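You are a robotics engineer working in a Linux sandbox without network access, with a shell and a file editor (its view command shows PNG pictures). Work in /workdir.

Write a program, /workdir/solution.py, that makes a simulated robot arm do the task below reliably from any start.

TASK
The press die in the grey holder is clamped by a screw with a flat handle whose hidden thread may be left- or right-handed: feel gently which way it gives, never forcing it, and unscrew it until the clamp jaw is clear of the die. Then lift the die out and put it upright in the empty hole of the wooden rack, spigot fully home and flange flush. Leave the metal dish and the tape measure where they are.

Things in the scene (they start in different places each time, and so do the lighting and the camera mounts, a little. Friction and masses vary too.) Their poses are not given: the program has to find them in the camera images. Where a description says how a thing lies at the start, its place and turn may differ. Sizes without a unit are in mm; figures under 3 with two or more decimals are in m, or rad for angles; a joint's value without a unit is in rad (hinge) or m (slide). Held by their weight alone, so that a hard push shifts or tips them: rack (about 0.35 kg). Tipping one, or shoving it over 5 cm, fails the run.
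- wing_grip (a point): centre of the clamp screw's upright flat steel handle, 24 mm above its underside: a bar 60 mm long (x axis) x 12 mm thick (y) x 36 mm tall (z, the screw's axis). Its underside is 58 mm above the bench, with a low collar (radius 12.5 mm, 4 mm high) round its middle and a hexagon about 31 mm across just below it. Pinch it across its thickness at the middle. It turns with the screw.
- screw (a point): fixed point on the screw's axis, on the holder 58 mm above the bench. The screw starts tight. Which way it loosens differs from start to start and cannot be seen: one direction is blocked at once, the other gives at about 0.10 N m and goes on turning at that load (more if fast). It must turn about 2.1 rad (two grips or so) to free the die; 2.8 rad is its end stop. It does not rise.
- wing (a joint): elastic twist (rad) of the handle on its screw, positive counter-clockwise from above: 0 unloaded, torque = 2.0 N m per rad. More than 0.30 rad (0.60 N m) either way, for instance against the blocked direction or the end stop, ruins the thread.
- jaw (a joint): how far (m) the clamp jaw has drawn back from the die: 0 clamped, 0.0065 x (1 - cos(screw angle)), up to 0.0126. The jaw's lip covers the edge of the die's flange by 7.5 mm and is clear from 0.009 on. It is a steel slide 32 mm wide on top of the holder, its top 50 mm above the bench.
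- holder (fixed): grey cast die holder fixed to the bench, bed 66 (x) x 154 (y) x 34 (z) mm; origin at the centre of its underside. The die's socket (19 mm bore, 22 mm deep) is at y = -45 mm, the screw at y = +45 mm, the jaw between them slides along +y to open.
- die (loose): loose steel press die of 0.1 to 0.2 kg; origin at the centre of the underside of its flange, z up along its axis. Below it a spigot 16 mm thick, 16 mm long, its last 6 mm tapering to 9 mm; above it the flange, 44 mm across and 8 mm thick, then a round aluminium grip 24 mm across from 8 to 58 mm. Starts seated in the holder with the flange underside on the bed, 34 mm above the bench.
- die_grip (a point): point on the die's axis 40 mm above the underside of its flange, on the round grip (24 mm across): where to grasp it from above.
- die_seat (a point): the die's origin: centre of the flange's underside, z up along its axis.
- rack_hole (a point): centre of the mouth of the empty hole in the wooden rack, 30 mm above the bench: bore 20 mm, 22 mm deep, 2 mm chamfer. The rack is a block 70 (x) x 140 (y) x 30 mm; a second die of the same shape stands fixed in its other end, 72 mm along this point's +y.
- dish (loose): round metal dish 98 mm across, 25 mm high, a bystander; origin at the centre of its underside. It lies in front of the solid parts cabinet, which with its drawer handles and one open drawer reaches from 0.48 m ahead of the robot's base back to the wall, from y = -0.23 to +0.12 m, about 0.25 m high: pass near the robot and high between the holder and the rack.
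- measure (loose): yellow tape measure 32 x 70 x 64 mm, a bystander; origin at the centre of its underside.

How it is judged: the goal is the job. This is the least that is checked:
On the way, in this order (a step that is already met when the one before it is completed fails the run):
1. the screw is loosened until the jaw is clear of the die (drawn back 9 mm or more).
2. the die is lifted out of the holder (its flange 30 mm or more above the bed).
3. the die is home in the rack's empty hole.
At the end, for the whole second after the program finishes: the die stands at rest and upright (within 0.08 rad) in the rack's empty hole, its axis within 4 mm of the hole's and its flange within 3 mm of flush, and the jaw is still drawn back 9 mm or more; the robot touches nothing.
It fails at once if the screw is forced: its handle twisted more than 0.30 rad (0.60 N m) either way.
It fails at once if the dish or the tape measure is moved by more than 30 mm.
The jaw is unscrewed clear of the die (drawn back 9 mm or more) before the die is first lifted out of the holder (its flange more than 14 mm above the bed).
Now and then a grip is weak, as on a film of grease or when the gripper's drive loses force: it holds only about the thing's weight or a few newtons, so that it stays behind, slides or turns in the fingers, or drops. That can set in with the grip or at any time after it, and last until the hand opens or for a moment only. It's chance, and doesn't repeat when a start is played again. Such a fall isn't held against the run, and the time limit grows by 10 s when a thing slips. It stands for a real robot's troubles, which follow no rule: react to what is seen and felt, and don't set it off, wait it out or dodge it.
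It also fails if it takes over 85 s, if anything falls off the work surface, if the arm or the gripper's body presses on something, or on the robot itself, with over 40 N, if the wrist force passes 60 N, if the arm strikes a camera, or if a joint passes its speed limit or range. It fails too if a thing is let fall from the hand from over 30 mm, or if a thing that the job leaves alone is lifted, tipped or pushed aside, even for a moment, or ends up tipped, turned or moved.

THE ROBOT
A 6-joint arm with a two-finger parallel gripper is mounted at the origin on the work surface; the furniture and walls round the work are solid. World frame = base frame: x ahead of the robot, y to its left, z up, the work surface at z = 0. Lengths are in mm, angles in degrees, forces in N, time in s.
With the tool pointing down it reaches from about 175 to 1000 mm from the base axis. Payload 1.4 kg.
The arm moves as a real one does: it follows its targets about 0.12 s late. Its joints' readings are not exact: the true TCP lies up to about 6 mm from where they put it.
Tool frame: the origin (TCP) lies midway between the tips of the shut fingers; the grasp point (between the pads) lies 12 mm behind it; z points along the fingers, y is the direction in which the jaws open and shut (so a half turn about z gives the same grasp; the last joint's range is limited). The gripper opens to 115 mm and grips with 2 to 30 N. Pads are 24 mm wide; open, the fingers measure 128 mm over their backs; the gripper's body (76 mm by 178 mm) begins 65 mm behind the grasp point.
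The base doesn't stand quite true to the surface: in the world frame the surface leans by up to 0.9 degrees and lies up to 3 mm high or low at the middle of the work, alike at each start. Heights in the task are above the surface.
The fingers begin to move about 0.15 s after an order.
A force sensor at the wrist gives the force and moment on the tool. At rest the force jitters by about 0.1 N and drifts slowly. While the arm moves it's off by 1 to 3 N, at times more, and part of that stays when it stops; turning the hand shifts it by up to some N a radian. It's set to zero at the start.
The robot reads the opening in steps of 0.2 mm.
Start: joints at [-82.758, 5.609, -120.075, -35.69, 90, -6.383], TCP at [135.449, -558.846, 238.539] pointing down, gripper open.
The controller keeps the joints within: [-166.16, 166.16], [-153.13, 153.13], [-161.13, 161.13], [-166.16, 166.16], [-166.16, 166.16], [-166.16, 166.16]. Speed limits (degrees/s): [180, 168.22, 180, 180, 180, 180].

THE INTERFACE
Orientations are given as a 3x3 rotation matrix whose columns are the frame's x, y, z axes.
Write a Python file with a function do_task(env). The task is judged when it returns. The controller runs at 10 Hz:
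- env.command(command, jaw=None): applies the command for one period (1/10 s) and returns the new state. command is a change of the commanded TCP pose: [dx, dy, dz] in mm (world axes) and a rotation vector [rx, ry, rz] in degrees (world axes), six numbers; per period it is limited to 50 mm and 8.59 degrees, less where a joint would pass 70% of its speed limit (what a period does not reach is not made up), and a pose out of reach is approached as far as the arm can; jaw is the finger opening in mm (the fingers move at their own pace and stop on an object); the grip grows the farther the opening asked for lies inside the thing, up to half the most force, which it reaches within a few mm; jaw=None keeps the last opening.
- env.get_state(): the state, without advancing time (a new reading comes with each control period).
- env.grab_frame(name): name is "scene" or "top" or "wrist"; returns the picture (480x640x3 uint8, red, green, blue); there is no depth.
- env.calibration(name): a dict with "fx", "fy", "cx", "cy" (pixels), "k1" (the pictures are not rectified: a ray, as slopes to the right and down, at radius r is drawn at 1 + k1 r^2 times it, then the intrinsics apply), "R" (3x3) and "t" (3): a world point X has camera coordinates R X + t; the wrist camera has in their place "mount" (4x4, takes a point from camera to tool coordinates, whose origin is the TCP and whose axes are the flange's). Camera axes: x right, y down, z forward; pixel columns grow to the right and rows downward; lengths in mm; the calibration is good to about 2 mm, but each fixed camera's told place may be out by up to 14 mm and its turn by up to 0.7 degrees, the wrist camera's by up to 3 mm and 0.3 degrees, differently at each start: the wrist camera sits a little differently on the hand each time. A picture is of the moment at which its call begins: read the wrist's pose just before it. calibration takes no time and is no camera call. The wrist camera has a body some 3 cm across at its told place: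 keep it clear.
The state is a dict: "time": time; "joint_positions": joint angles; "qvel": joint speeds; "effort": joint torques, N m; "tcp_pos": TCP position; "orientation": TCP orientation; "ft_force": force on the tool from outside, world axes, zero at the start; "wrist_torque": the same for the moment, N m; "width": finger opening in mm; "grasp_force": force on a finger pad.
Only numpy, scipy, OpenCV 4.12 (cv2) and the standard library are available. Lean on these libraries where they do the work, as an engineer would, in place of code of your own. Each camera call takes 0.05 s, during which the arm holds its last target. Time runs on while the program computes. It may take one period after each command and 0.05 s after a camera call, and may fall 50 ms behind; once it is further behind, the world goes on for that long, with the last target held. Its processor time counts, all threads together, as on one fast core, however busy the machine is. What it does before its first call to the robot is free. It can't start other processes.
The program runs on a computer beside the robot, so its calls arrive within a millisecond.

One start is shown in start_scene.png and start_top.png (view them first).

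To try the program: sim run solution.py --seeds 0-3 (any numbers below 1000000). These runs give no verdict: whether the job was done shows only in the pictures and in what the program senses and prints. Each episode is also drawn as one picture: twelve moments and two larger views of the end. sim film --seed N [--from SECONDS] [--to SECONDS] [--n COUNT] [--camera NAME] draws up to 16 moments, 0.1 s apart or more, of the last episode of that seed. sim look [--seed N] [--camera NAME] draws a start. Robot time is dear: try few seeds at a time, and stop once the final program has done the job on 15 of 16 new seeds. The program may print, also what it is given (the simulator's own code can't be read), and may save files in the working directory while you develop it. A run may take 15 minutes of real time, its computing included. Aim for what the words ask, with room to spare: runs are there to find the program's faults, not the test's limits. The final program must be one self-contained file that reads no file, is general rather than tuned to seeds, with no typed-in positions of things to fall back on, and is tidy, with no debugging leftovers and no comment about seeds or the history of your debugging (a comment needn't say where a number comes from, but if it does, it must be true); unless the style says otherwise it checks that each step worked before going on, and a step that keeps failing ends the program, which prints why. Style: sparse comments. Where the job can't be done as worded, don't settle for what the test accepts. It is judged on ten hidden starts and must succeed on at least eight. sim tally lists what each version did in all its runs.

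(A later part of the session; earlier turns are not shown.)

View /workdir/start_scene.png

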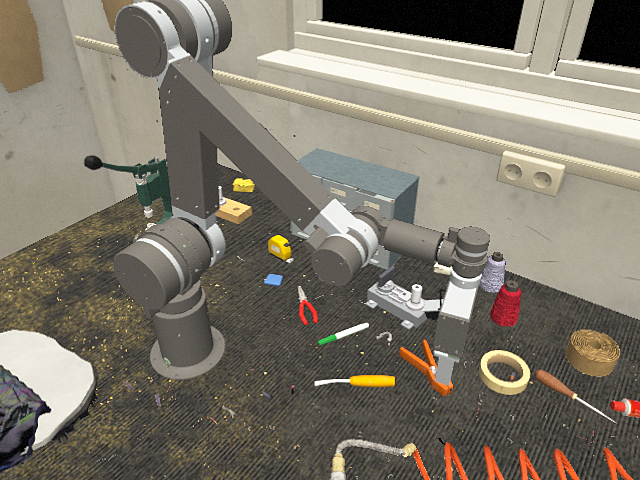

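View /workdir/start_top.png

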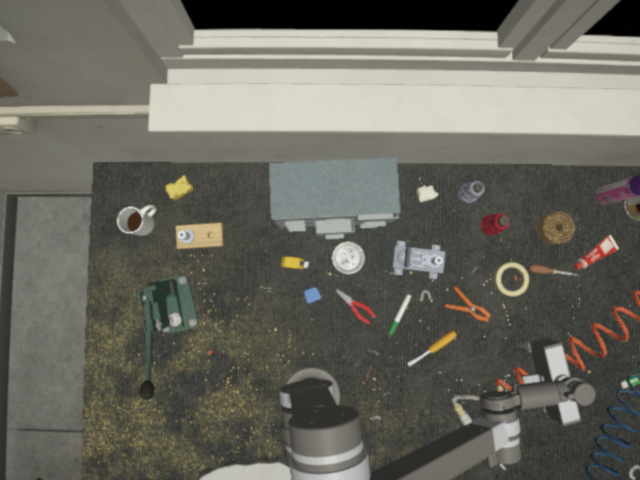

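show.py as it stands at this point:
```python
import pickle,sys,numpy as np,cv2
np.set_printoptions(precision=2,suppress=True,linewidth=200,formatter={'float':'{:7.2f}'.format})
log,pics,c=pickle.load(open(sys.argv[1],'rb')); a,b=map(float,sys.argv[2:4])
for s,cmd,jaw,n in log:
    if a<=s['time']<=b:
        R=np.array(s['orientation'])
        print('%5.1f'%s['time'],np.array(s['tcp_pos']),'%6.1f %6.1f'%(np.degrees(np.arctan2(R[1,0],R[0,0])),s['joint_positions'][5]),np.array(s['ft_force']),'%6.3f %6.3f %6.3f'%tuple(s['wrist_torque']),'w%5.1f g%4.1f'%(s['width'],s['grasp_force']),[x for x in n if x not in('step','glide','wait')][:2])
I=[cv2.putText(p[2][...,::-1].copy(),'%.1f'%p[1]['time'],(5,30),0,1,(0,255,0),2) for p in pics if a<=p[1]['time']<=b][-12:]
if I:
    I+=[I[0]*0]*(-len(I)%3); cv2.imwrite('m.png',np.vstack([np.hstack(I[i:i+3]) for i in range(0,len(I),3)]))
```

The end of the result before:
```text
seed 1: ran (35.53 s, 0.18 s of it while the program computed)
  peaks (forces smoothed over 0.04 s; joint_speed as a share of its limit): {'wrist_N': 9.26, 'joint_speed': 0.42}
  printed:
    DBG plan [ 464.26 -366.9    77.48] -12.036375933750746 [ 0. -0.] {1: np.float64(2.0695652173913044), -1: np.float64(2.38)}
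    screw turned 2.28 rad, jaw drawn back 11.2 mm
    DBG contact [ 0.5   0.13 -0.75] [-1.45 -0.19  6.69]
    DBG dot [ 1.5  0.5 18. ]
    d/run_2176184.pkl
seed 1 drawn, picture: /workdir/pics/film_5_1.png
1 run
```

```bash
cd /workdir; python3 show.py d/run_2176184.pkl 11 40
```

View /workdir/m.png

```text
 11.1 [ 462.97 -368.72  203.59]  -14.8  -30.0 [   0.54    3.87    1.11]  0.026 -0.016  0.069 w 39.9 g 0.0 ['move', 'stroke']
 11.2 [ 464.00 -368.12  200.28]  -12.9  -31.7 [   1.50    4.43    0.86]  0.031 -0.024  0.080 w 39.9 g 0.0 ['move', 'stroke']
 11.3 [ 465.02 -368.51  194.12]  -12.3  -32.3 [   1.75    4.89    1.14]  0.024 -0.020  0.076 w 39.9 g 0.0 ['move', 'stroke']
 11.4 [ 465.38 -368.68  179.43]  -12.1  -32.5 [   1.65    4.29    1.62]  0.029 -0.023  0.081 w 39.9 g 0.0 ['move', 'stroke']
 11.5 [ 465.18 -368.48  156.39]  -12.1  -32.5 [   1.61    4.61   -0.59]  0.023 -0.017  0.072 w 39.9 g 0.0 ['move', 'stroke']
 11.6 [ 464.18 -367.50  130.53]  -12.1  -32.5 [   0.48    4.74   -0.23]  0.028 -0.014  0.085 w 39.9 g 0.0 ['move', 'stroke']
 11.7 [ 463.13 -366.46  110.44]  -12.1  -32.5 [   0.52    3.25   -1.14]  0.029 -0.015  0.065 w 39.9 g 0.0 ['move', 'stroke']
 11.8 [ 462.88 -366.19  100.21]  -12.1  -32.5 [   2.12    4.57   -1.17]  0.026 -0.010  0.073 w 39.9 g 0.0 ['settle', 'stroke']
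 11.9 [ 463.57 -366.82   99.65]  -12.1  -32.5 [   1.37    4.27    0.51]  0.015 -0.017  0.076 w 39.9 g 0.0 ['settle', 'stroke']
 12.0 [ 464.24 -367.29  101.39]  -12.1  -32.5 [   2.01    3.53    0.04]  0.022 -0.016  0.076 w 39.9 g 0.0 ['settle', 'stroke']
 12.1 [ 464.53 -367.42  102.19]  -12.0  -32.5 [   1.89    4.01   -0.08]  0.032 -0.010  0.078 w 39.9 g 0.0 ['settle', 'stroke']
 12.2 [ 464.57 -367.37  102.20]  -12.0  -32.5 [   1.75    4.03    0.08]  0.022 -0.014  0.074 w 39.9 g 0.0 ['tare', 'stroke']
 12.3 [ 464.58 -367.37  102.19]  -12.0  -32.5 [   1.78    4.04    0.06]  0.027 -0.012  0.075 w 39.9 g 0.0 ['tare', 'stroke']
 12.4 [ 464.68 -367.45  102.05]  -12.0  -32.5 [   1.78    3.98    0.06]  0.025 -0.008  0.075 w 39.9 g 0.0 ['move', 'stroke']
 12.5 [ 464.92 -367.67  100.30]  -12.0  -32.5 [   1.20    4.45    0.80]  0.028 -0.018  0.071 w 39.9 g 0.0 ['move', 'stroke']
 12.6 [ 464.90 -367.63   95.82]  -12.0  -32.5 [   1.99    4.93    0.59]  0.028 -0.017  0.080 w 39.9 g 0.0 ['move', 'stroke']
 12.7 [ 464.63 -367.36   88.83]  -12.0  -32.5 [   1.30    4.34    1.24]  0.029 -0.024  0.069 w 39.9 g 0.0 ['move', 'stroke']
 12.8 [ 464.26 -367.01   80.12]  -12.0  -32.5 [   1.13    3.83    0.48]  0.026 -0.008  0.081 w 39.9 g 0.0 ['move', 'stroke']
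 12.9 [ 463.83 -366.58   72.34]  -12.0  -32.5 [   2.10    4.25   -0.05]  0.025 -0.012  0.082 w 39.9 g 0.0 ['move', 'stroke']
 13.0 [ 463.80 -366.57   67.66]  -12.0  -32.5 [   2.13    3.57    0.28]  0.027 -0.015  0.079 w 39.9 g 0.0 ['move', 'stroke']
 13.1 [ 463.99 -366.74   65.82]  -12.0  -32.5 [   1.63    4.55    0.05]  0.022 -0.016  0.074 w 39.9 g 0.0 ['set_jaw', 'close']
 13.2 [ 464.19 -366.92   65.83]  -12.0  -32.5 [   1.68    4.24    0.37]  0.014 -0.017  0.076 w 36.5 g 0.0 ['set_jaw', 'close']
 13.3 [ 464.23 -366.98   65.89]  -12.0  -32.5 [   1.71    4.33    0.29]  0.026 -0.014  0.080 w 22.8 g 0.0 ['set_jaw', 'close']
 13.4 [ 464.25 -367.03   65.93]  -12.0  -32.5 [   1.23    3.48    0.43] -0.069  0.030  0.089 w 12.0 g15.0 ['set_jaw', 'close']
 13.5 [ 464.23 -367.01   65.90]  -12.0  -32.5 [   1.21    3.27    0.23] -0.055  0.038  0.092 w 12.0 g15.0 ['set_jaw', 'close']
 13.6 [ 464.24 -367.02   65.91]  -12.0  -32.5 [   1.10    3.31    0.23] -0.044  0.036  0.087 w 12.0 g15.0 ['close', 'stroke']
 13.7 [ 464.24 -367.02   65.91]  -12.0  -32.5 [   1.27    3.35    0.16] -0.047  0.041  0.088 w 12.0 g15.0 ['close', 'stroke']
 13.8 [ 464.24 -367.01   65.91]  -12.0  -32.5 [   1.19    3.34    0.20] -0.048  0.045  0.092 w 12.0 g15.0 ['close', 'stroke']
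 13.9 [ 464.25 -367.01   65.91]  -12.2  -32.3 [   1.36    3.11    0.21] -0.039  0.043  0.103 w 12.0 g15.0 ['feel_way', 'stroke']
 14.0 [ 464.24 -367.01   65.91]  -13.0  -31.6 [   1.04    3.72    0.43] -0.026  0.060  0.137 w 12.0 g15.0 ['feel_way', 'stroke']
 14.1 [ 464.24 -367.01   65.90]  -13.9  -30.6 [   1.43    3.59    0.39] -0.002  0.078  0.162 w 12.0 g15.0 ['feel_way', 'stroke']
 14.2 [ 464.24 -367.02   65.92]  -14.9  -29.6 [   2.04    3.47    0.86]  0.013  0.071  0.180 w 12.0 g15.0 ['feel_way', 'stroke']
 14.3 [ 464.25 -367.02   65.92]  -15.9  -28.6 [   0.92    3.73    0.66]  0.033  0.079  0.180 w 12.0 g15.0 ['feel_way', 'stroke']
 14.4 [ 464.24 -367.01   65.92]  -16.9  -27.6 [   0.80    3.67    0.69]  0.059  0.082  0.174 w 12.0 g15.0 ['feel_way', 'stroke']
 14.5 [ 464.24 -366.99   65.90]  -17.9  -26.6 [   0.64    4.19   -0.03]  0.086  0.091  0.174 w 12.0 g15.0 ['feel_way', 'stroke']
 14.6 [ 464.26 -366.99   65.91]  -18.9  -25.6 [   0.99    4.42    0.31]  0.113  0.095  0.183 w 12.0 g15.0 ['feel_way', 'stroke']
 14.7 [ 464.26 -366.98   65.90]  -19.9  -24.6 [   1.32    4.15    0.60]  0.141  0.077  0.186 w 12.0 g15.0 ['feel_way', 'stroke']
 14.8 [ 464.25 -366.98   65.90]  -20.9  -23.6 [   1.53    3.89    0.61]  0.171  0.073  0.173 w 12.0 g15.0 ['feel_way', 'stroke']
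 14.9 [ 464.27 -366.97   65.90]  -21.9  -22.6 [   1.52    4.30    1.19]  0.194  0.079  0.179 w 12.0 g15.0 ['feel_way', 'stroke']
 15.0 [ 464.26 -366.97   65.90]  -22.7  -21.8 [   1.28    4.23    1.09]  0.212  0.066  0.168 w 12.0 g15.0 ['feel_way', 'stroke']
 15.1 [ 464.27 -366.98   65.92]  -23.2  -21.4 [   1.38    4.03    1.02]  0.226  0.068  0.174 w 12.0 g15.0 ['turn_to', 'stroke']
 15.2 [ 464.26 -366.97   65.91]  -24.2  -20.3 [   1.23    4.02    0.54]  0.256  0.065  0.179 w 12.0 g15.0 ['turn_to', 'stroke']
 15.3 [ 464.28 -366.95   65.91]  -26.1  -18.4 [   0.84    4.72    0.51]  0.215  0.149  0.181 w 12.0 g15.0 ['turn_to', 'stroke']
 15.4 [ 464.29 -366.92   65.91]  -29.0  -15.6 [   1.70    3.24    1.44]  0.247  0.161  0.184 w 12.0 g15.0 ['turn_to', 'stroke']
 15.5 [ 464.32 -366.88   65.91]  -32.6  -11.9 [   0.81    3.33    1.78]  0.276  0.195  0.168 w 12.0 g15.0 ['turn_to', 'stroke']
 15.6 [ 464.32 -366.85   65.89]  -36.5   -8.0 [   0.24    3.57    0.72]  0.315  0.201  0.167 w 12.0 g15.0 ['turn_to', 'stroke']
 15.7 [ 464.36 -366.81   65.89]  -40.5   -4.0 [   0.44    4.40    0.63]  0.341  0.216  0.167 w 12.0 g15.0 ['turn_to', 'stroke']
 15.8 [ 464.38 -366.78   65.89]  -44.5   -0.0 [   0.80    3.95    0.55]  0.360  0.229  0.163 w 12.0 g15.0 ['turn_to', 'stroke']
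 15.9 [ 464.41 -366.73   65.88]  -48.5    4.0 [   0.31    3.48    1.61]  0.380  0.218  0.154 w 12.0 g15.0 ['turn_to', 'stroke']
 16.0 [ 464.42 -366.72   65.90]  -52.5    8.0 [   0.54    2.89    1.72]  0.382  0.212  0.138 w 12.0 g15.0 ['turn_to', 'stroke']
 16.1 [ 464.45 -366.69   65.90]  -56.5   12.0 [   0.20    2.08    0.93]  0.383  0.181  0.142 w 12.0 g15.0 ['turn_to', 'stroke']
 16.2 [ 464.48 -366.65   65.89]  -60.5   16.0 [  -0.27    3.62    1.55]  0.383  0.152  0.134 w 12.0 g15.0 ['turn_to', 'stroke']
 16.3 [ 464.52 -366.62   65.90]  -64.5   20.0 [   0.86    3.33    0.91]  0.377  0.114  0.131 w 12.0 g15.0 ['turn_to', 'stroke']
 16.4 [ 464.54 -366.57   65.88]  -68.5   24.0 [   1.19    2.27    1.19]  0.348  0.070  0.125 w 12.0 g15.0 ['turn_to', 'stroke']
 16.5 [ 464.58 -366.56   65.90]  -72.5   28.0 [   0.50    1.81    0.24]  0.335  0.015  0.125 w 12.0 g15.0 ['turn_to', 'stroke']
 16.6 [ 464.61 -366.54   65.90]  -76.5   32.0 [   1.01    1.62    0.20]  0.287 -0.065  0.121 w 12.0 g15.0 ['turn_to', 'stroke']
 16.7 [ 464.64 -366.52   65.92]  -80.5   36.0 [   1.66    1.09    0.91]  0.235 -0.141  0.117 w 12.0 g15.0 ['turn_to', 'stroke']
 16.8 [ 464.67 -366.49   65.92]  -84.5   40.0 [   1.90    0.96   -0.60]  0.179 -0.239  0.117 w 12.0 g15.0 ['turn_to', 'stroke']
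 16.9 [ 464.71 -366.48   65.93]  -88.5   44.0 [   2.47    0.37   -0.68]  0.108 -0.358  0.115 w 12.0 g15.0 ['turn_to', 'stroke']
 17.0 [ 464.74 -366.47   65.94]  -92.4   48.0 [   1.86   -0.42   -0.37]  0.034 -0.458  0.103 w 12.0 g15.0 ['turn_to', 'stroke']
 17.1 [ 464.76 -366.46   65.94]  -96.4   52.0 [   2.62   -0.60   -2.80]  0.036 -0.529  0.110 w 12.0 g15.0 ['turn_to', 'stroke']
 17.2 [ 464.78 -366.46   65.93] -100.4   56.0 [   3.25    0.34   -3.19]  0.043 -0.607  0.097 w 12.0 g15.0 ['turn_to', 'stroke']
 17.3 [ 464.82 -366.46   65.95] -104.4   60.0 [   3.48   -1.25   -4.03]  0.017 -0.697  0.104 w 12.0 g15.0 ['turn_to', 'stroke']
 17.4 [ 464.87 -366.48   65.98] -108.4   64.0 [   3.14   -1.32   -6.00] -0.015 -0.771  0.106 w 12.0 g15.0 ['turn_to', 'stroke']
 17.5 [ 464.89 -366.50   65.98] -112.4   68.0 [   4.11   -0.93   -5.85] -0.031 -0.840  0.097 w 12.0 g15.0 ['turn_to', 'stroke']
 17.6 [ 464.92 -366.50   65.99] -116.4   72.0 [   3.42   -0.79   -6.54] -0.067 -0.883  0.094 w 12.0 g15.0 ['turn_to', 'stroke']
 17.7 [ 464.96 -366.52   65.99] -120.4   76.0 [   2.77   -1.07   -6.28] -0.067 -0.921  0.102 w 12.0 g15.0 ['turn_to', 'stroke']
 17.8 [ 465.05 -366.57   65.98] -124.4   79.9 [   2.27    0.18   -4.48]  0.122 -0.733  0.092 w 12.0 g15.0 ['turn_to', 'stroke']
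 17.9 [ 465.11 -366.62   65.96] -128.4   83.9 [   2.49    0.77   -2.82]  0.237 -0.645  0.092 w 12.0 g15.0 ['turn_to', 'stroke']
 18.0 [ 465.16 -366.66   65.95] -132.4   87.9 [   0.88    0.50   -3.65]  0.253 -0.638  0.091 w 12.0 g15.0 ['turn_to', 'stroke']
 18.1 [ 465.17 -366.68   65.94] -136.4   91.9 [   1.58    0.66   -3.70]  0.233 -0.658  0.096 w 12.0 g15.0 ['turn_to', 'stroke']
 18.2 [ 465.21 -366.71   65.95] -140.4   95.9 [   1.26    0.54   -3.15]  0.219 -0.659  0.106 w 12.0 g15.0 ['turn_to', 'stroke']
 18.3 [ 465.26 -366.74   65.97] -144.1   99.6 [   0.85    1.05   -3.26]  0.219 -0.648  0.092 w 12.0 g15.0 ['turn_to', 'stroke']
 18.4 [ 465.29 -366.78   65.97] -146.7  102.2 [   0.48    0.49   -3.23]  0.211 -0.646  0.081 w 12.0 g15.0 ['turn_to', 'stroke']
 18.5 [ 465.29 -366.79   65.97] -147.9  103.4 [  -0.08    0.54   -3.25]  0.231 -0.647  0.087 w 12.0 g15.0 ['turn_to', 'stroke']
 18.6 [ 465.31 -366.79   65.96] -148.2  103.7 [  -0.02    0.71   -3.35]  0.234 -0.628  0.076 w 12.0 g15.0 ['turn_to', 'stroke']
 18.7 [ 465.29 -366.79   65.95] -148.3  103.8 [   0.09    0.70   -3.08]  0.256 -0.598  0.081 w 12.0 g15.0 ['set_jaw', 'release']
 18.8 [ 465.01 -367.19   66.01] -148.3  103.9 [  -5.22    0.48   -0.16]  0.010  0.044 -0.021 w 15.4 g 0.0 ['set_jaw', 'release']
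 18.9 [ 464.98 -367.31   66.05] -148.4  103.9 [  -4.75   -0.09    0.21] -0.005  0.029 -0.018 w 29.2 g 0.0 ['set_jaw', 'release']
 19.0 [ 464.73 -367.45   65.83] -148.4  103.9 [  -4.92    0.03   -0.01]  0.003  0.038 -0.009 w 38.5 g 0.0 ['set_jaw', 'release']
 19.1 [ 464.51 -367.57   65.53] -148.4  103.9 [  -4.71   -0.32   -0.10]  0.002  0.038 -0.014 w 39.9 g 0.0 ['set_jaw', 'release']
 19.2 [ 464.38 -367.70   65.36] -148.4  103.9 [  -4.98   -0.32    0.02]  0.004  0.035 -0.020 w 39.9 g 0.0 ['set_jaw', 'release']
 19.3 [ 463.86 -367.32   65.30] -148.4  103.9 [  -4.09   -0.22   -0.87]  0.002  0.029 -0.014 w 39.9 g 0.0 ['move', 'stroke']
 19.4 [ 462.90 -366.52   70.71] -148.4  103.9 [  -3.89   -0.25   -1.25]  0.010  0.032 -0.029 w 39.9 g 0.0 ['move', 'stroke']
 19.5 [ 463.18 -366.83   86.44] -148.4  103.9 [  -5.59   -0.74   -0.63] -0.009  0.031 -0.016 w 39.9 g 0.0 ['move', 'stroke']
 19.6 [ 464.10 -367.69  106.03] -148.4  103.9 [  -4.93   -0.75   -0.39] -0.001  0.034 -0.016 w 39.9 g 0.0 ['move', 'stroke']
 19.7 [ 464.72 -368.30  124.03] -148.4  103.9 [  -6.63   -0.91    0.76]  0.001  0.038 -0.023 w 39.9 g 0.0 ['move', 'stroke']
 19.8 [ 464.81 -369.20  135.98] -148.4  103.8 [  -3.52   -1.23    0.83]  0.029  0.021 -0.021 w 39.9 g 0.0 ['move', 'unscrew']
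 19.9 [ 462.84 -372.86  143.14] -148.3  103.3 [  -4.34    0.31   -0.53]  0.026  0.032 -0.023 w 43.4 g 0.0 ['move', 'unscrew']
 20.0 [ 460.40 -381.56  154.97] -148.4  102.6 [  -6.55    0.05   -0.56]  0.022  0.031 -0.029 w 57.3 g 0.0 ['move', 'unscrew']
 20.1 [ 458.77 -392.94  171.86] -148.4  101.8 [  -6.18    0.86   -0.03] -0.003  0.033 -0.026 w 71.3 g 0.0 ['move', 'unscrew']
 20.2 [ 457.27 -403.81  188.58] -148.4  101.0 [  -5.00    0.21    1.48] -0.024  0.034 -0.024 w 74.5 g 0.0 ['move', 'unscrew']
 20.3 [ 456.56 -410.67  199.35] -148.5  100.6 [  -5.12    0.11    0.54] -0.032  0.036 -0.024 w 75.0 g 0.0 ['settle', 'unscrew']
 20.4 [ 455.76 -411.55  200.74] -148.5  100.4 [  -4.24    0.01   -0.31]  0.006  0.035 -0.026 w 75.0 g 0.0 ['settle', 'unscrew']
 20.5 [ 455.21 -410.94  200.01] -148.4  100.4 [  -4.44    0.04   -0.53]  0.009  0.024 -0.023 w 75.0 g 0.0 ['settle', 'unscrew']
 20.6 [ 455.15 -410.88  199.95] -148.4  100.4 [  -4.57   -0.12   -0.21]  0.000  0.038 -0.019 w 75.0 g 0.0 ['settle', 'unscrew']
 20.7 [ 454.96 -411.23  199.77] -148.4  100.3 [  -4.47    0.25    0.03]  0.025  0.028 -0.018 w 75.0 g 0.0 ['move', 'transfer']
 20.8 [ 454.04 -415.80  199.88] -148.5  100.1 [  -4.76   -0.02    0.30]  0.040  0.032 -0.016 w 71.5 g 0.0 ['move', 'transfer']
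 20.9 [ 452.54 -425.99  200.46] -148.9   99.8 [  -4.63   -0.44   -0.15]  0.011  0.041 -0.024 w 57.8 g 0.0 ['move', 'transfer']
 21.0 [ 450.46 -437.69  200.50] -149.4   99.4 [  -4.52    0.19   -0.19]  0.008  0.030 -0.031 w 51.0 g 0.0 ['move', 'transfer']
 21.1 [ 448.21 -448.19  200.14] -149.8   99.0 [  -5.24    0.54   -0.71] -0.028  0.036 -0.025 w 50.2 g 0.0 ['move', 'transfer']
 21.2 [ 446.97 -454.47  199.24] -150.0   98.8 [  -5.51   -0.40   -0.20] -0.019  0.047 -0.029 w 50.0 g 0.0 ['move', 'transfer']
 21.3 [ 447.37 -456.50  193.93] -150.0   98.7 [  -4.59    0.27    0.84]  0.006  0.031 -0.023 w 50.0 g 0.0 ['move', 'transfer']
 21.4 [ 447.45 -456.62  179.49] -150.0   98.7 [  -4.02   -0.09    1.14]  0.006  0.043 -0.018 w 50.0 g 0.0 ['move', 'transfer']
 21.5 [ 447.09 -456.19  156.67] -150.0   98.7 [  -6.12    0.80    1.11]  0.005  0.041 -0.028 w 50.0 g 0.0 ['move', 'transfer']
 21.6 [ 446.29 -455.18  131.38] -150.0   98.7 [  -4.16   -0.51   -0.75]  0.009  0.044 -0.027 w 50.0 g 0.0 ['move', 'transfer']
 21.7 [ 445.45 -454.13  111.71] -150.0   98.7 [  -4.65   -1.02    1.31]  0.005  0.041 -0.022 w 50.0 g 0.0 ['move', 'transfer']
 21.8 [ 445.36 -453.99  101.98] -150.0   98.7 [  -4.66    0.33    0.00]  0.004  0.046 -0.029 w 50.0 g 0.0 ['settle', 'transfer']
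 21.9 [ 445.97 -454.78  101.62] -150.0   98.7 [  -4.79    0.21   -0.00] -0.002  0.029 -0.025 w 50.0 g 0.0 ['settle', 'transfer']
 22.0 [ 446.40 -455.33  103.17] -150.0   98.7 [  -4.94    0.22   -0.41]  0.012  0.026 -0.017 w 50.0 g 0.0 ['settle', 'transfer']
 22.1 [ 446.57 -455.52  103.89] -150.0   98.7 [  -4.72    0.26   -0.14]  0.003  0.033 -0.025 w 50.0 g 0.0 ['settle', 'transfer']
 22.2 [ 446.73 -455.71  104.03] -150.0   98.7 [  -4.52    0.15    0.08]  0.003  0.034 -0.016 w 50.0 g 0.0 ['move', 'transfer']
 22.3 [ 447.12 -456.22  102.51] -150.0   98.7 [  -4.79    0.18    0.83]  0.006  0.036 -0.025 w 50.0 g 0.0 ['move', 'transfer']
 22.4 [ 447.38 -456.53   97.13] -150.0   98.7 [  -4.43   -0.05    0.62]  0.005  0.037 -0.021 w 50.0 g 0.0 ['move', 'transfer']
 22.5 [ 447.22 -456.33   88.05] -150.0   98.7 [  -4.88    0.07    0.48]  0.002  0.037 -0.018 w 50.0 g 0.0 ['move', 'transfer']
 22.6 [ 446.63 -455.60   76.42] -150.0   98.7 [  -5.31   -0.71    0.71]  0.006  0.035 -0.026 w 50.0 g 0.0 ['move', 'transfer']
 22.7 [ 446.05 -454.87   66.22] -150.0   98.7 [  -4.57   -0.82   -0.12]  0.008  0.046 -0.019 w 50.0 g 0.0 ['move', 'transfer']
 22.8 [ 446.05 -454.75   60.15] -150.0   98.7 [  -4.57    0.39    0.30] -0.007  0.036 -0.025 w 50.0 g 0.0 ['move', 'transfer']
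 22.9 [ 446.23 -454.87   57.73] -150.0   98.7 [  -4.43    0.64    0.43] -0.003  0.044 -0.025 w 50.0 g 0.0 ['transfer', 'run']
 23.0 [ 446.48 -455.10   57.74] -150.0   98.7 [  -4.83    0.57    0.36]  0.004  0.039 -0.022 w 50.0 g 0.0 ['transfer', 'run']
 23.1 [ 446.55 -455.12   57.79] -150.0   98.7 [  -4.97    0.67    0.41]  0.006  0.041 -0.032 w 50.0 g 0.0 ['tare', 'transfer']
 23.2 [ 446.55 -455.13   57.79] -150.0   98.7 [  -4.82    0.63    0.51]  0.001  0.044 -0.036 w 50.0 g 0.0 ['tare', 'transfer']
 23.3 [ 446.57 -455.15   57.82] -150.0   98.7 [  -4.91    0.69    0.56]  0.004  0.048 -0.027 w 50.0 g 0.0 ['set_jaw', 'transfer']
 23.4 [ 446.56 -455.16   57.83] -150.0   98.7 [  -4.94    0.69    0.52]  0.004  0.046 -0.036 w 46.6 g 0.0 ['set_jaw', 'transfer']
 23.5 [ 446.58 -455.14   57.82] -150.0   98.7 [  -4.91    0.66    0.48]  0.002  0.045 -0.030 w 32.8 g 0.0 ['set_jaw', 'transfer']
 23.6 [ 446.66 -455.20   57.89] -150.0   98.7 [  -5.15    0.62    0.86]  0.088  0.097 -0.036 w 23.5 g15.0 ['set_jaw', 'transfer']
 23.7 [ 446.66 -455.19   57.88] -150.0   98.7 [  -5.01    0.78    0.75]  0.088  0.100 -0.029 w 23.5 g15.0 ['set_jaw', 'transfer']
 23.9 [ 446.60 -455.15   57.95] -150.0   98.7 [  -4.76    0.66   -1.66] -0.006  0.038 -0.033 w 23.5 g15.0 ['move', 'transfer']
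 24.0 [ 446.37 -454.85   58.95] -150.0   98.7 [  -4.44    1.22   -1.98]  0.014  0.040 -0.021 w 23.5 g15.0 ['move', 'transfer']
 24.1 [ 446.41 -454.88   62.52] -150.0   98.7 [  -5.15   -0.01   -2.67]  0.005  0.043 -0.014 w 23.5 g15.0 ['move', 'transfer']
 24.2 [ 446.48 -454.98   68.34] -150.0   98.7 [  -5.03    0.13   -1.16]  0.015  0.040 -0.016 w 23.5 g15.0 ['move', 'transfer']
 24.3 [ 446.60 -455.15   75.70] -150.0   98.7 [  -4.18   -0.33   -1.88]  0.016  0.041 -0.024 w 23.5 g15.0 ['move', 'transfer']
 24.4 [ 446.93 -455.55   82.42] -150.0   98.7 [  -5.03    0.08   -2.24]  0.008  0.031 -0.028 w 23.5 g15.0 ['move', 'transfer']
 24.5 [ 447.04 -455.67   86.53] -150.0   98.7 [  -4.26    0.26   -2.12]  0.006  0.037 -0.027 w 23.5 g15.0 ['move', 'transfer']
 24.6 [ 446.87 -455.48   88.05] -150.0   98.7 [  -4.66    0.32   -2.21]  0.010  0.034 -0.027 w 23.5 g15.0 ['transfer', 'run']
 24.7 [ 446.72 -455.30   87.99] -150.0   98.7 [  -4.54    0.39   -2.21]  0.009  0.043 -0.024 w 23.5 g15.0 ['transfer', 'run']
 24.8 [ 446.39 -454.86   88.00] -150.0   98.7 [  -4.61    0.34   -2.87] -0.008  0.027 -0.018 w 23.5 g15.0 ['move', 'transfer']
 24.9 [ 445.76 -454.10   92.32] -150.0   98.7 [  -4.24    0.31   -3.40]  0.014  0.033 -0.016 w 23.5 g15.0 ['move', 'transfer']
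 25.0 [ 445.85 -454.24  105.42] -150.0   98.7 [  -4.22   -0.10   -3.39] -0.004  0.032 -0.014 w 23.5 g15.0 ['move', 'transfer']
 25.1 [ 446.37 -454.88  125.58] -150.0   98.7 [  -3.07    0.97   -2.00]  0.009  0.041 -0.019 w 23.5 g15.0 ['move', 'transfer']
 25.2 [ 447.05 -455.74  147.35] -150.0   98.7 [  -4.56   -0.49   -0.61]  0.003  0.037 -0.027 w 23.5 g15.0 ['move', 'transfer']
 25.3 [ 447.60 -456.42  164.07] -150.0   98.7 [  -5.17    0.38   -1.25]  0.003  0.035 -0.023 w 23.5 g15.0 ['move', 'transfer']
 25.4 [ 447.07 -455.75  171.94] -150.0   98.7 [  -4.77   -0.68   -0.82] -0.047  0.009 -0.025 w 23.5 g15.0 ['move', 'transfer']
 25.5 [ 441.86 -448.56  171.41] -150.0   98.8 [  -4.10   -1.59   -3.02] -0.082 -0.018 -0.024 w 23.5 g15.0 ['move', 'transfer']
 25.6 [ 430.38 -432.32  168.37] -150.0   98.9 [  -4.16   -1.95   -2.53] -0.067 -0.008 -0.012 w 23.5 g15.0 ['move', 'transfer']
 25.7 [ 414.15 -409.03  167.77] -150.0   99.1 [  -3.69   -2.46   -2.95] -0.081 -0.012 -0.015 w 23.5 g15.0 ['move', 'transfer']
 25.8 [ 393.24 -378.88  168.17] -150.0   99.4 [  -3.23   -0.04   -0.38] -0.017  0.025 -0.023 w 23.5 g15.0 ['move', 'transfer']
 25.9 [ 370.52 -346.20  168.54] -150.0   99.8 [  -3.93    0.26   -1.57]  0.008  0.041 -0.018 w 23.5 g15.0 ['move', 'transfer']
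 26.0 [ 348.07 -313.86  168.95] -150.0  100.2 [  -3.88   -0.52   -1.62]  0.008  0.052 -0.014 w 23.5 g15.0 ['move', 'transfer']
 26.1 [ 326.54 -282.87  169.37] -150.0  100.6 [  -5.63   -0.38   -2.59]  0.055  0.077 -0.031 w 23.5 g15.0 ['move', 'transfer']
 26.2 [ 308.75 -257.40  169.54] -150.0  101.1 [  -4.32    0.40   -2.79]  0.088  0.094 -0.014 w 23.5 g15.0 ['move', 'transfer']
 26.3 [ 297.00 -240.43  170.15] -150.0  101.4 [  -4.71    1.37   -2.36]  0.085  0.089 -0.016 w 23.5 g15.0 ['move', 'transfer']
 26.4 [ 291.03 -230.35  170.63] -149.9  101.7 [  -5.46   -0.36   -2.77]  0.014  0.086 -0.013 w 23.5 g15.0 ['move', 'transfer']
 26.5 [ 289.99 -220.26  170.49] -149.4  102.1 [  -5.56   -1.66   -2.61] -0.065  0.043 -0.017 w 23.5 g15.0 ['move', 'transfer']
 26.6 [ 290.16 -202.59  169.69] -148.3  103.1 [  -4.42   -1.56   -1.98] -0.095  0.035 -0.029 w 23.5 g15.0 ['move', 'transfer']
 26.7 [ 290.05 -174.85  169.01] -146.6  104.7 [  -6.49   -1.92   -0.57] -0.097  0.030 -0.018 w 23.5 g15.0 ['move', 'transfer']
 26.8 [ 290.00 -139.12  169.06] -144.3  107.3 [  -6.51   -0.13   -1.23] -0.024  0.036 -0.029 w 23.5 g15.0 ['move', 'transfer']
 26.9 [ 290.25 -101.21  169.77] -141.8  110.7 [  -5.28    1.45    0.22]  0.004  0.041 -0.014 w 23.5 g15.0 ['move', 'transfer']
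 27.0 [ 290.74  -63.18  170.52] -139.3  114.7 [  -4.90    1.51   -0.24] -0.004  0.040 -0.030 w 23.5 g15.0 ['move', 'transfer']
 27.1 [ 291.16  -25.08  171.01] -136.8  119.3 [  -3.97   -1.50   -1.33] -0.002  0.032 -0.023 w 23.5 g15.0 ['move', 'transfer']
 27.2 [ 291.16   13.16  171.14] -134.2  124.2 [  -4.41    0.55   -0.49] -0.002  0.020 -0.021 w 23.5 g15.0 ['move', 'transfer']
 27.3 [ 290.45   51.43  170.77] -131.7  129.2 [  -3.01   -0.39   -2.01] -0.000  0.035 -0.026 w 23.5 g15.0 ['move', 'transfer']
 27.4 [ 290.29   89.56  170.85] -129.1  134.2 [  -4.14   -0.19   -2.99] -0.020  0.043 -0.032 w 23.5 g15.0 ['move', 'transfer']
 27.5 [ 290.09  127.71  170.75] -126.6  138.7 [  -1.81   -2.03   -0.60] -0.006  0.035 -0.030 w 23.5 g15.0 ['move', 'transfer']
 27.6 [ 289.73  164.57  170.28] -124.1  142.6 [  -2.44   -0.78   -3.28]  0.059  0.026 -0.029 w 23.5 g15.0 ['move', 'transfer']
 27.7 [ 289.20  194.60  169.35] -122.0  145.4 [  -3.43   -0.32   -3.18]  0.079  0.033 -0.020 w 23.5 g15.0 ['move', 'transfer']
 27.8 [ 288.84  215.31  168.70] -120.7  147.2 [  -2.89    0.16   -1.14]  0.090  0.017 -0.012 w 23.5 g15.0 ['move', 'transfer']
 27.9 [ 289.77  226.89  168.71] -120.0  148.1 [  -3.61   -0.24   -1.84]  0.056  0.085 -0.022 w 23.5 g15.0 ['move', 'transfer']
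 28.0 [ 297.40  233.21  169.91] -119.9  148.3 [  -3.40   -0.14   -2.13] -0.033  0.112 -0.020 w 23.5 g15.0 ['move', 'transfer']
 28.1 [ 313.33  241.54  171.13] -120.0  148.3 [  -2.44    0.22   -0.97] -0.046  0.122 -0.032 w 23.5 g15.0 ['move', 'transfer']
 28.2 [ 338.14  253.73  171.58] -120.0  148.2 [  -3.26   -1.59   -1.58] -0.048  0.119 -0.020 w 23.5 g15.0 ['move', 'transfer']
 28.3 [ 370.81  269.63  171.34] -120.0  148.0 [  -1.67   -1.71   -1.92] -0.026  0.048 -0.028 w 23.5 g15.0 ['move', 'transfer']
 28.4 [ 406.36  286.90  170.79] -120.0  147.9 [  -2.39   -1.95   -2.88]  0.002  0.014 -0.024 w 23.5 g15.0 ['move', 'transfer']
 28.5 [ 440.63  303.54  170.21] -120.0  147.7 [  -0.57   -0.82    0.16]  0.026 -0.043 -0.023 w 23.5 g15.0 ['move', 'transfer']
 28.6 [ 468.62  317.12  169.74] -120.0  147.6 [  -2.76   -1.82   -2.34]  0.042 -0.067 -0.030 w 23.5 g15.0 ['move', 'transfer']
 28.7 [ 487.52  326.29  169.36] -120.0  147.6 [  -2.75   -0.25   -1.56]  0.040 -0.063 -0.031 w 23.5 g15.0 ['move', 'transfer']
 28.8 [ 497.76  331.30  168.71] -120.0  147.5 [  -1.86    0.29   -1.35]  0.042 -0.071 -0.029 w 23.5 g15.0 ['move', 'transfer']
 28.9 [ 500.32  332.58  162.75] -120.0  147.5 [  -3.14   -0.57   -0.62]  0.009  0.004 -0.028 w 23.5 g15.0 ['move', 'transfer']
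 29.0 [ 499.95  332.37  148.18] -120.0  147.5 [  -1.67   -1.42   -1.22] -0.012  0.033 -0.019 w 23.5 g15.0 ['move', 'transfer']
 29.1 [ 499.04  331.91  129.25] -120.0  147.5 [  -2.74   -1.00   -1.88] -0.014  0.046 -0.027 w 23.5 g15.0 ['move', 'transfer']
 29.2 [ 498.36  331.53  111.19] -120.0  147.5 [  -4.20   -0.07   -3.57] -0.014  0.019 -0.028 w 23.5 g15.0 ['move', 'transfer']
 29.3 [ 497.52  331.05   99.35] -120.0  147.5 [  -3.90   -1.55   -3.08] -0.016  0.047 -0.027 w 23.5 g15.0 ['settle', 'transfer']
 29.4 [ 498.12  331.26   97.41] -120.0  147.5 [  -2.92   -0.67   -2.25] -0.024  0.035 -0.026 w 23.5 g15.0 ['settle', 'transfer']
 29.5 [ 499.40  331.88   99.10] -120.0  147.5 [  -2.56   -0.72   -1.94] -0.010  0.028 -0.020 w 23.5 g15.0 ['settle', 'transfer']
 29.6 [ 500.15  332.27  100.14] -120.0  147.5 [  -2.33   -0.83   -1.80] -0.009  0.016 -0.019 w 23.5 g15.0 ['settle', 'transfer']
 29.8 [ 500.25  332.30  100.20] -120.0  147.5 [  -2.76   -0.75   -1.88] -0.013  0.025 -0.021 w 23.5 g15.0 ['tare', 'transfer']
 29.9 [ 500.24  332.28  100.19] -120.0  147.5 [  -2.80   -0.71   -1.95] -0.010  0.039 -0.014 w 23.5 g15.0 ['tare', 'transfer']
 30.0 [ 500.40  332.37   99.91] -120.0  147.5 [  -2.60   -0.66   -1.84] -0.012  0.028 -0.022 w 23.5 g15.0 ['transfer', 'run']
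 30.1 [ 500.63  332.49   97.71] -120.0  147.5 [  -2.72   -0.83   -1.60] -0.010  0.030 -0.019 w 23.5 g15.0 ['transfer', 'run']
 30.2 [ 500.59  332.46   94.09] -120.0  147.5 [  -3.30   -0.11   -2.07]  0.000  0.024 -0.026 w 23.5 g15.0 ['transfer', 'run']
 30.3 [ 500.56  332.44   90.65] -120.0  147.5 [  -2.73   -0.40   -1.90] -0.008  0.030 -0.027 w 23.5 g15.0 ['transfer', 'run']
 30.4 [ 500.32  332.32   87.45] -120.0  147.5 [  -2.61   -0.00   -1.65] -0.008  0.030 -0.027 w 23.5 g15.0 ['transfer', 'run']
 30.5 [ 500.19  332.25   84.46] -120.0  147.5 [  -2.25   -0.14   -1.80] -0.008  0.026 -0.033 w 23.5 g15.0 ['transfer', 'run']
 30.6 [ 500.18  332.23   81.52] -120.0  147.5 [  -2.26   -0.62   -1.68] -0.006  0.027 -0.025 w 23.5 g15.0 ['transfer', 'run']
 30.7 [ 500.17  332.24   78.55] -120.0  147.5 [  -2.73   -0.24   -1.69] -0.008  0.019 -0.033 w 23.5 g15.0 ['transfer', 'run']
 30.8 [ 500.14  332.23   75.53] -120.0  147.5 [  -3.65   -0.83   -1.38] -0.013  0.023 -0.025 w 23.5 g15.0 ['transfer', 'run']
 30.9 [ 500.11  332.21   72.50] -120.0  147.5 [  -2.92   -0.66   -1.51] -0.012  0.032 -0.015 w 23.5 g15.0 ['transfer', 'run']
 31.0 [ 500.10  332.20   69.49] -120.0  147.5 [  -2.41   -1.30   -2.00] -0.012  0.034 -0.017 w 23.5 g15.0 ['transfer', 'run']
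 31.1 [ 499.99  332.15   66.60] -120.0  147.5 [  -2.28   -0.71   -2.39] -0.007  0.027 -0.022 w 23.5 g15.0 ['transfer', 'run']
 31.2 [ 499.88  332.10   64.90] -120.0  147.5 [  -2.89   -0.43   -2.01] -0.008  0.023 -0.026 w 23.5 g15.0 ['transfer', 'run']
 31.3 [ 500.05  332.20   64.24] -120.0  147.5 [  -2.84   -0.75   -1.68] -0.016  0.018 -0.023 w 23.5 g15.0 ['transfer', 'run']
 31.4 [ 500.15  332.22   63.52] -120.0  147.5 [  -3.09   -0.87   -1.56] -0.011  0.024 -0.031 w 23.5 g15.0 ['transfer', 'run']
 31.5 [ 500.12  332.23   62.49] -120.0  147.5 [  -2.96   -0.63   -1.69] -0.022  0.030 -0.019 w 23.5 g15.0 ['transfer', 'run']
 31.6 [ 500.07  332.19   61.34] -120.0  147.5 [  -3.00   -0.86   -2.03] -0.012  0.031 -0.027 w 23.5 g15.0 ['transfer', 'run']
 31.7 [ 500.04  332.18   60.26] -120.0  147.5 [  -3.17   -0.82   -2.15] -0.011  0.034 -0.026 w 23.5 g15.0 ['transfer', 'run']
 31.8 [ 500.02  332.16   59.21] -120.0  147.5 [  -3.09   -0.73   -1.84] -0.019  0.027 -0.025 w 23.5 g15.0 ['transfer', 'run']
 31.9 [ 499.99  332.16   58.19] -120.0  147.5 [  -3.24   -0.74   -1.79] -0.005  0.036 -0.033 w 23.5 g15.0 ['transfer', 'run']
 32.0 [ 500.58  332.45   57.90] -120.0  147.5 [  -4.24   -0.92    4.77] -0.100  0.253 -0.035 w 23.5 g15.0 ['transfer', 'run']
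 32.1 [ 501.18  332.75   57.88] -120.0  147.5 [  -4.65   -1.44    7.56] -0.156  0.359 -0.029 w 23.5 g15.0 ['transfer', 'run']
 32.2 [ 501.41  332.87   57.89] -120.0  147.5 [  -4.72   -1.47    7.86] -0.144  0.374 -0.022 w 23.5 g15.0 ['transfer', 'run']
 32.3 [ 501.42  332.85   57.90] -120.0  147.5 [  -4.75   -1.51    7.71] -0.157  0.378 -0.028 w 23.5 g15.0 ['transfer', 'run']
 32.4 [ 501.41  332.84   57.87] -120.0  147.5 [  -4.79   -1.54    7.71] -0.161  0.387 -0.030 w 23.5 g15.0 ['set_jaw', 'transfer']
 32.5 [ 501.08  332.68   57.46] -120.0  147.5 [  -3.77   -0.74   -0.37] -0.022  0.048 -0.031 w 27.2 g 0.0 ['set_jaw', 'transfer']
 32.6 [ 500.71  332.48   56.69] -120.0  147.5 [  -3.21   -0.80   -0.24] -0.018  0.021 -0.029 w 40.9 g 0.0 ['set_jaw', 'transfer']
 32.7 [ 500.45  332.36   56.27] -120.0  147.5 [  -3.19   -0.83    0.15] -0.011  0.031 -0.020 w 48.8 g 0.0 ['set_jaw', 'transfer']
 32.8 [ 500.28  332.25   56.12] -120.0  147.5 [  -3.31   -0.71    0.35] -0.003  0.029 -0.025 w 50.0 g 0.0 ['set_jaw', 'transfer']
 32.9 [ 500.19  332.22   56.06] -120.0  147.5 [  -3.16   -0.69    0.31] -0.017  0.029 -0.032 w 50.0 g 0.0 ['set_jaw', 'transfer']
 33.0 [ 499.56  331.88   56.03] -120.0  147.5 [  -3.37   -0.56    0.34] -0.019  0.028 -0.030 w 50.0 g 0.0 ['move', 'transfer']
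 33.1 [ 498.36  331.25   61.69] -120.0  147.5 [  -3.48   -1.64   -0.85] -0.017  0.019 -0.023 w 50.0 g 0.0 ['move', 'transfer']
 33.2 [ 498.00  331.07   78.22] -120.0  147.5 [  -2.64   -0.80    0.16] -0.009  0.025 -0.031 w 50.0 g 0.0 ['move', 'transfer']
 33.3 [ 497.87  331.01  103.93] -120.0  147.5 [  -0.80   -1.92    0.49] -0.008  0.024 -0.019 w 50.0 g 0.0 ['move', 'transfer']
 33.4 [ 498.94  331.57  137.84] -120.0  147.5 [  -4.18   -1.19   -1.71] -0.003  0.019 -0.022 w 50.0 g 0.0 ['move', 'transfer']
 33.5 [ 500.60  332.43  169.77] -120.0  147.5 [  -3.48    0.09    0.67]  0.004  0.024 -0.029 w 50.0 g 0.0 ['move', 'transfer']
 33.6 [ 501.04  332.67  190.87] -120.0  147.5 [  -4.22    0.17    0.99] -0.007  0.030 -0.025 w 50.0 g 0.0 ['move', 'transfer']
 33.7 [ 500.89  332.60  200.94] -120.0  147.5 [  -2.61    0.15    1.22] -0.013  0.025 -0.026 w 50.0 g 0.0 ['set_jaw', 'transfer']
 33.8 [ 500.20  332.23  201.32] -120.0  147.5 [  -2.64   -0.61   -0.25] -0.021  0.028 -0.028 w 53.4 g 0.0 ['set_jaw', 'transfer']
 33.9 [ 499.64  331.93  199.56] -120.0  147.5 [  -3.02   -0.80    0.02]  0.000  0.020 -0.030 w 67.1 g 0.0 ['set_jaw', 'transfer']
 34.0 [ 499.52  331.84  198.84] -120.0  147.5 [  -2.81   -0.82   -0.15] -0.004  0.025 -0.024 w 74.0 g 0.0 ['set_jaw', 'transfer']
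 34.1 [ 499.51  331.86  198.87] -120.0  147.5 [  -2.80   -0.76   -0.10] -0.012  0.020 -0.016 w 75.0 g 0.0 ['set_jaw', 'transfer']
 34.2 [ 499.65  331.94  199.01] -120.0  147.5 [  -2.83   -0.79   -0.14] -0.008  0.016 -0.024 w 75.0 g 0.0 ['set_jaw', 'transfer']
```

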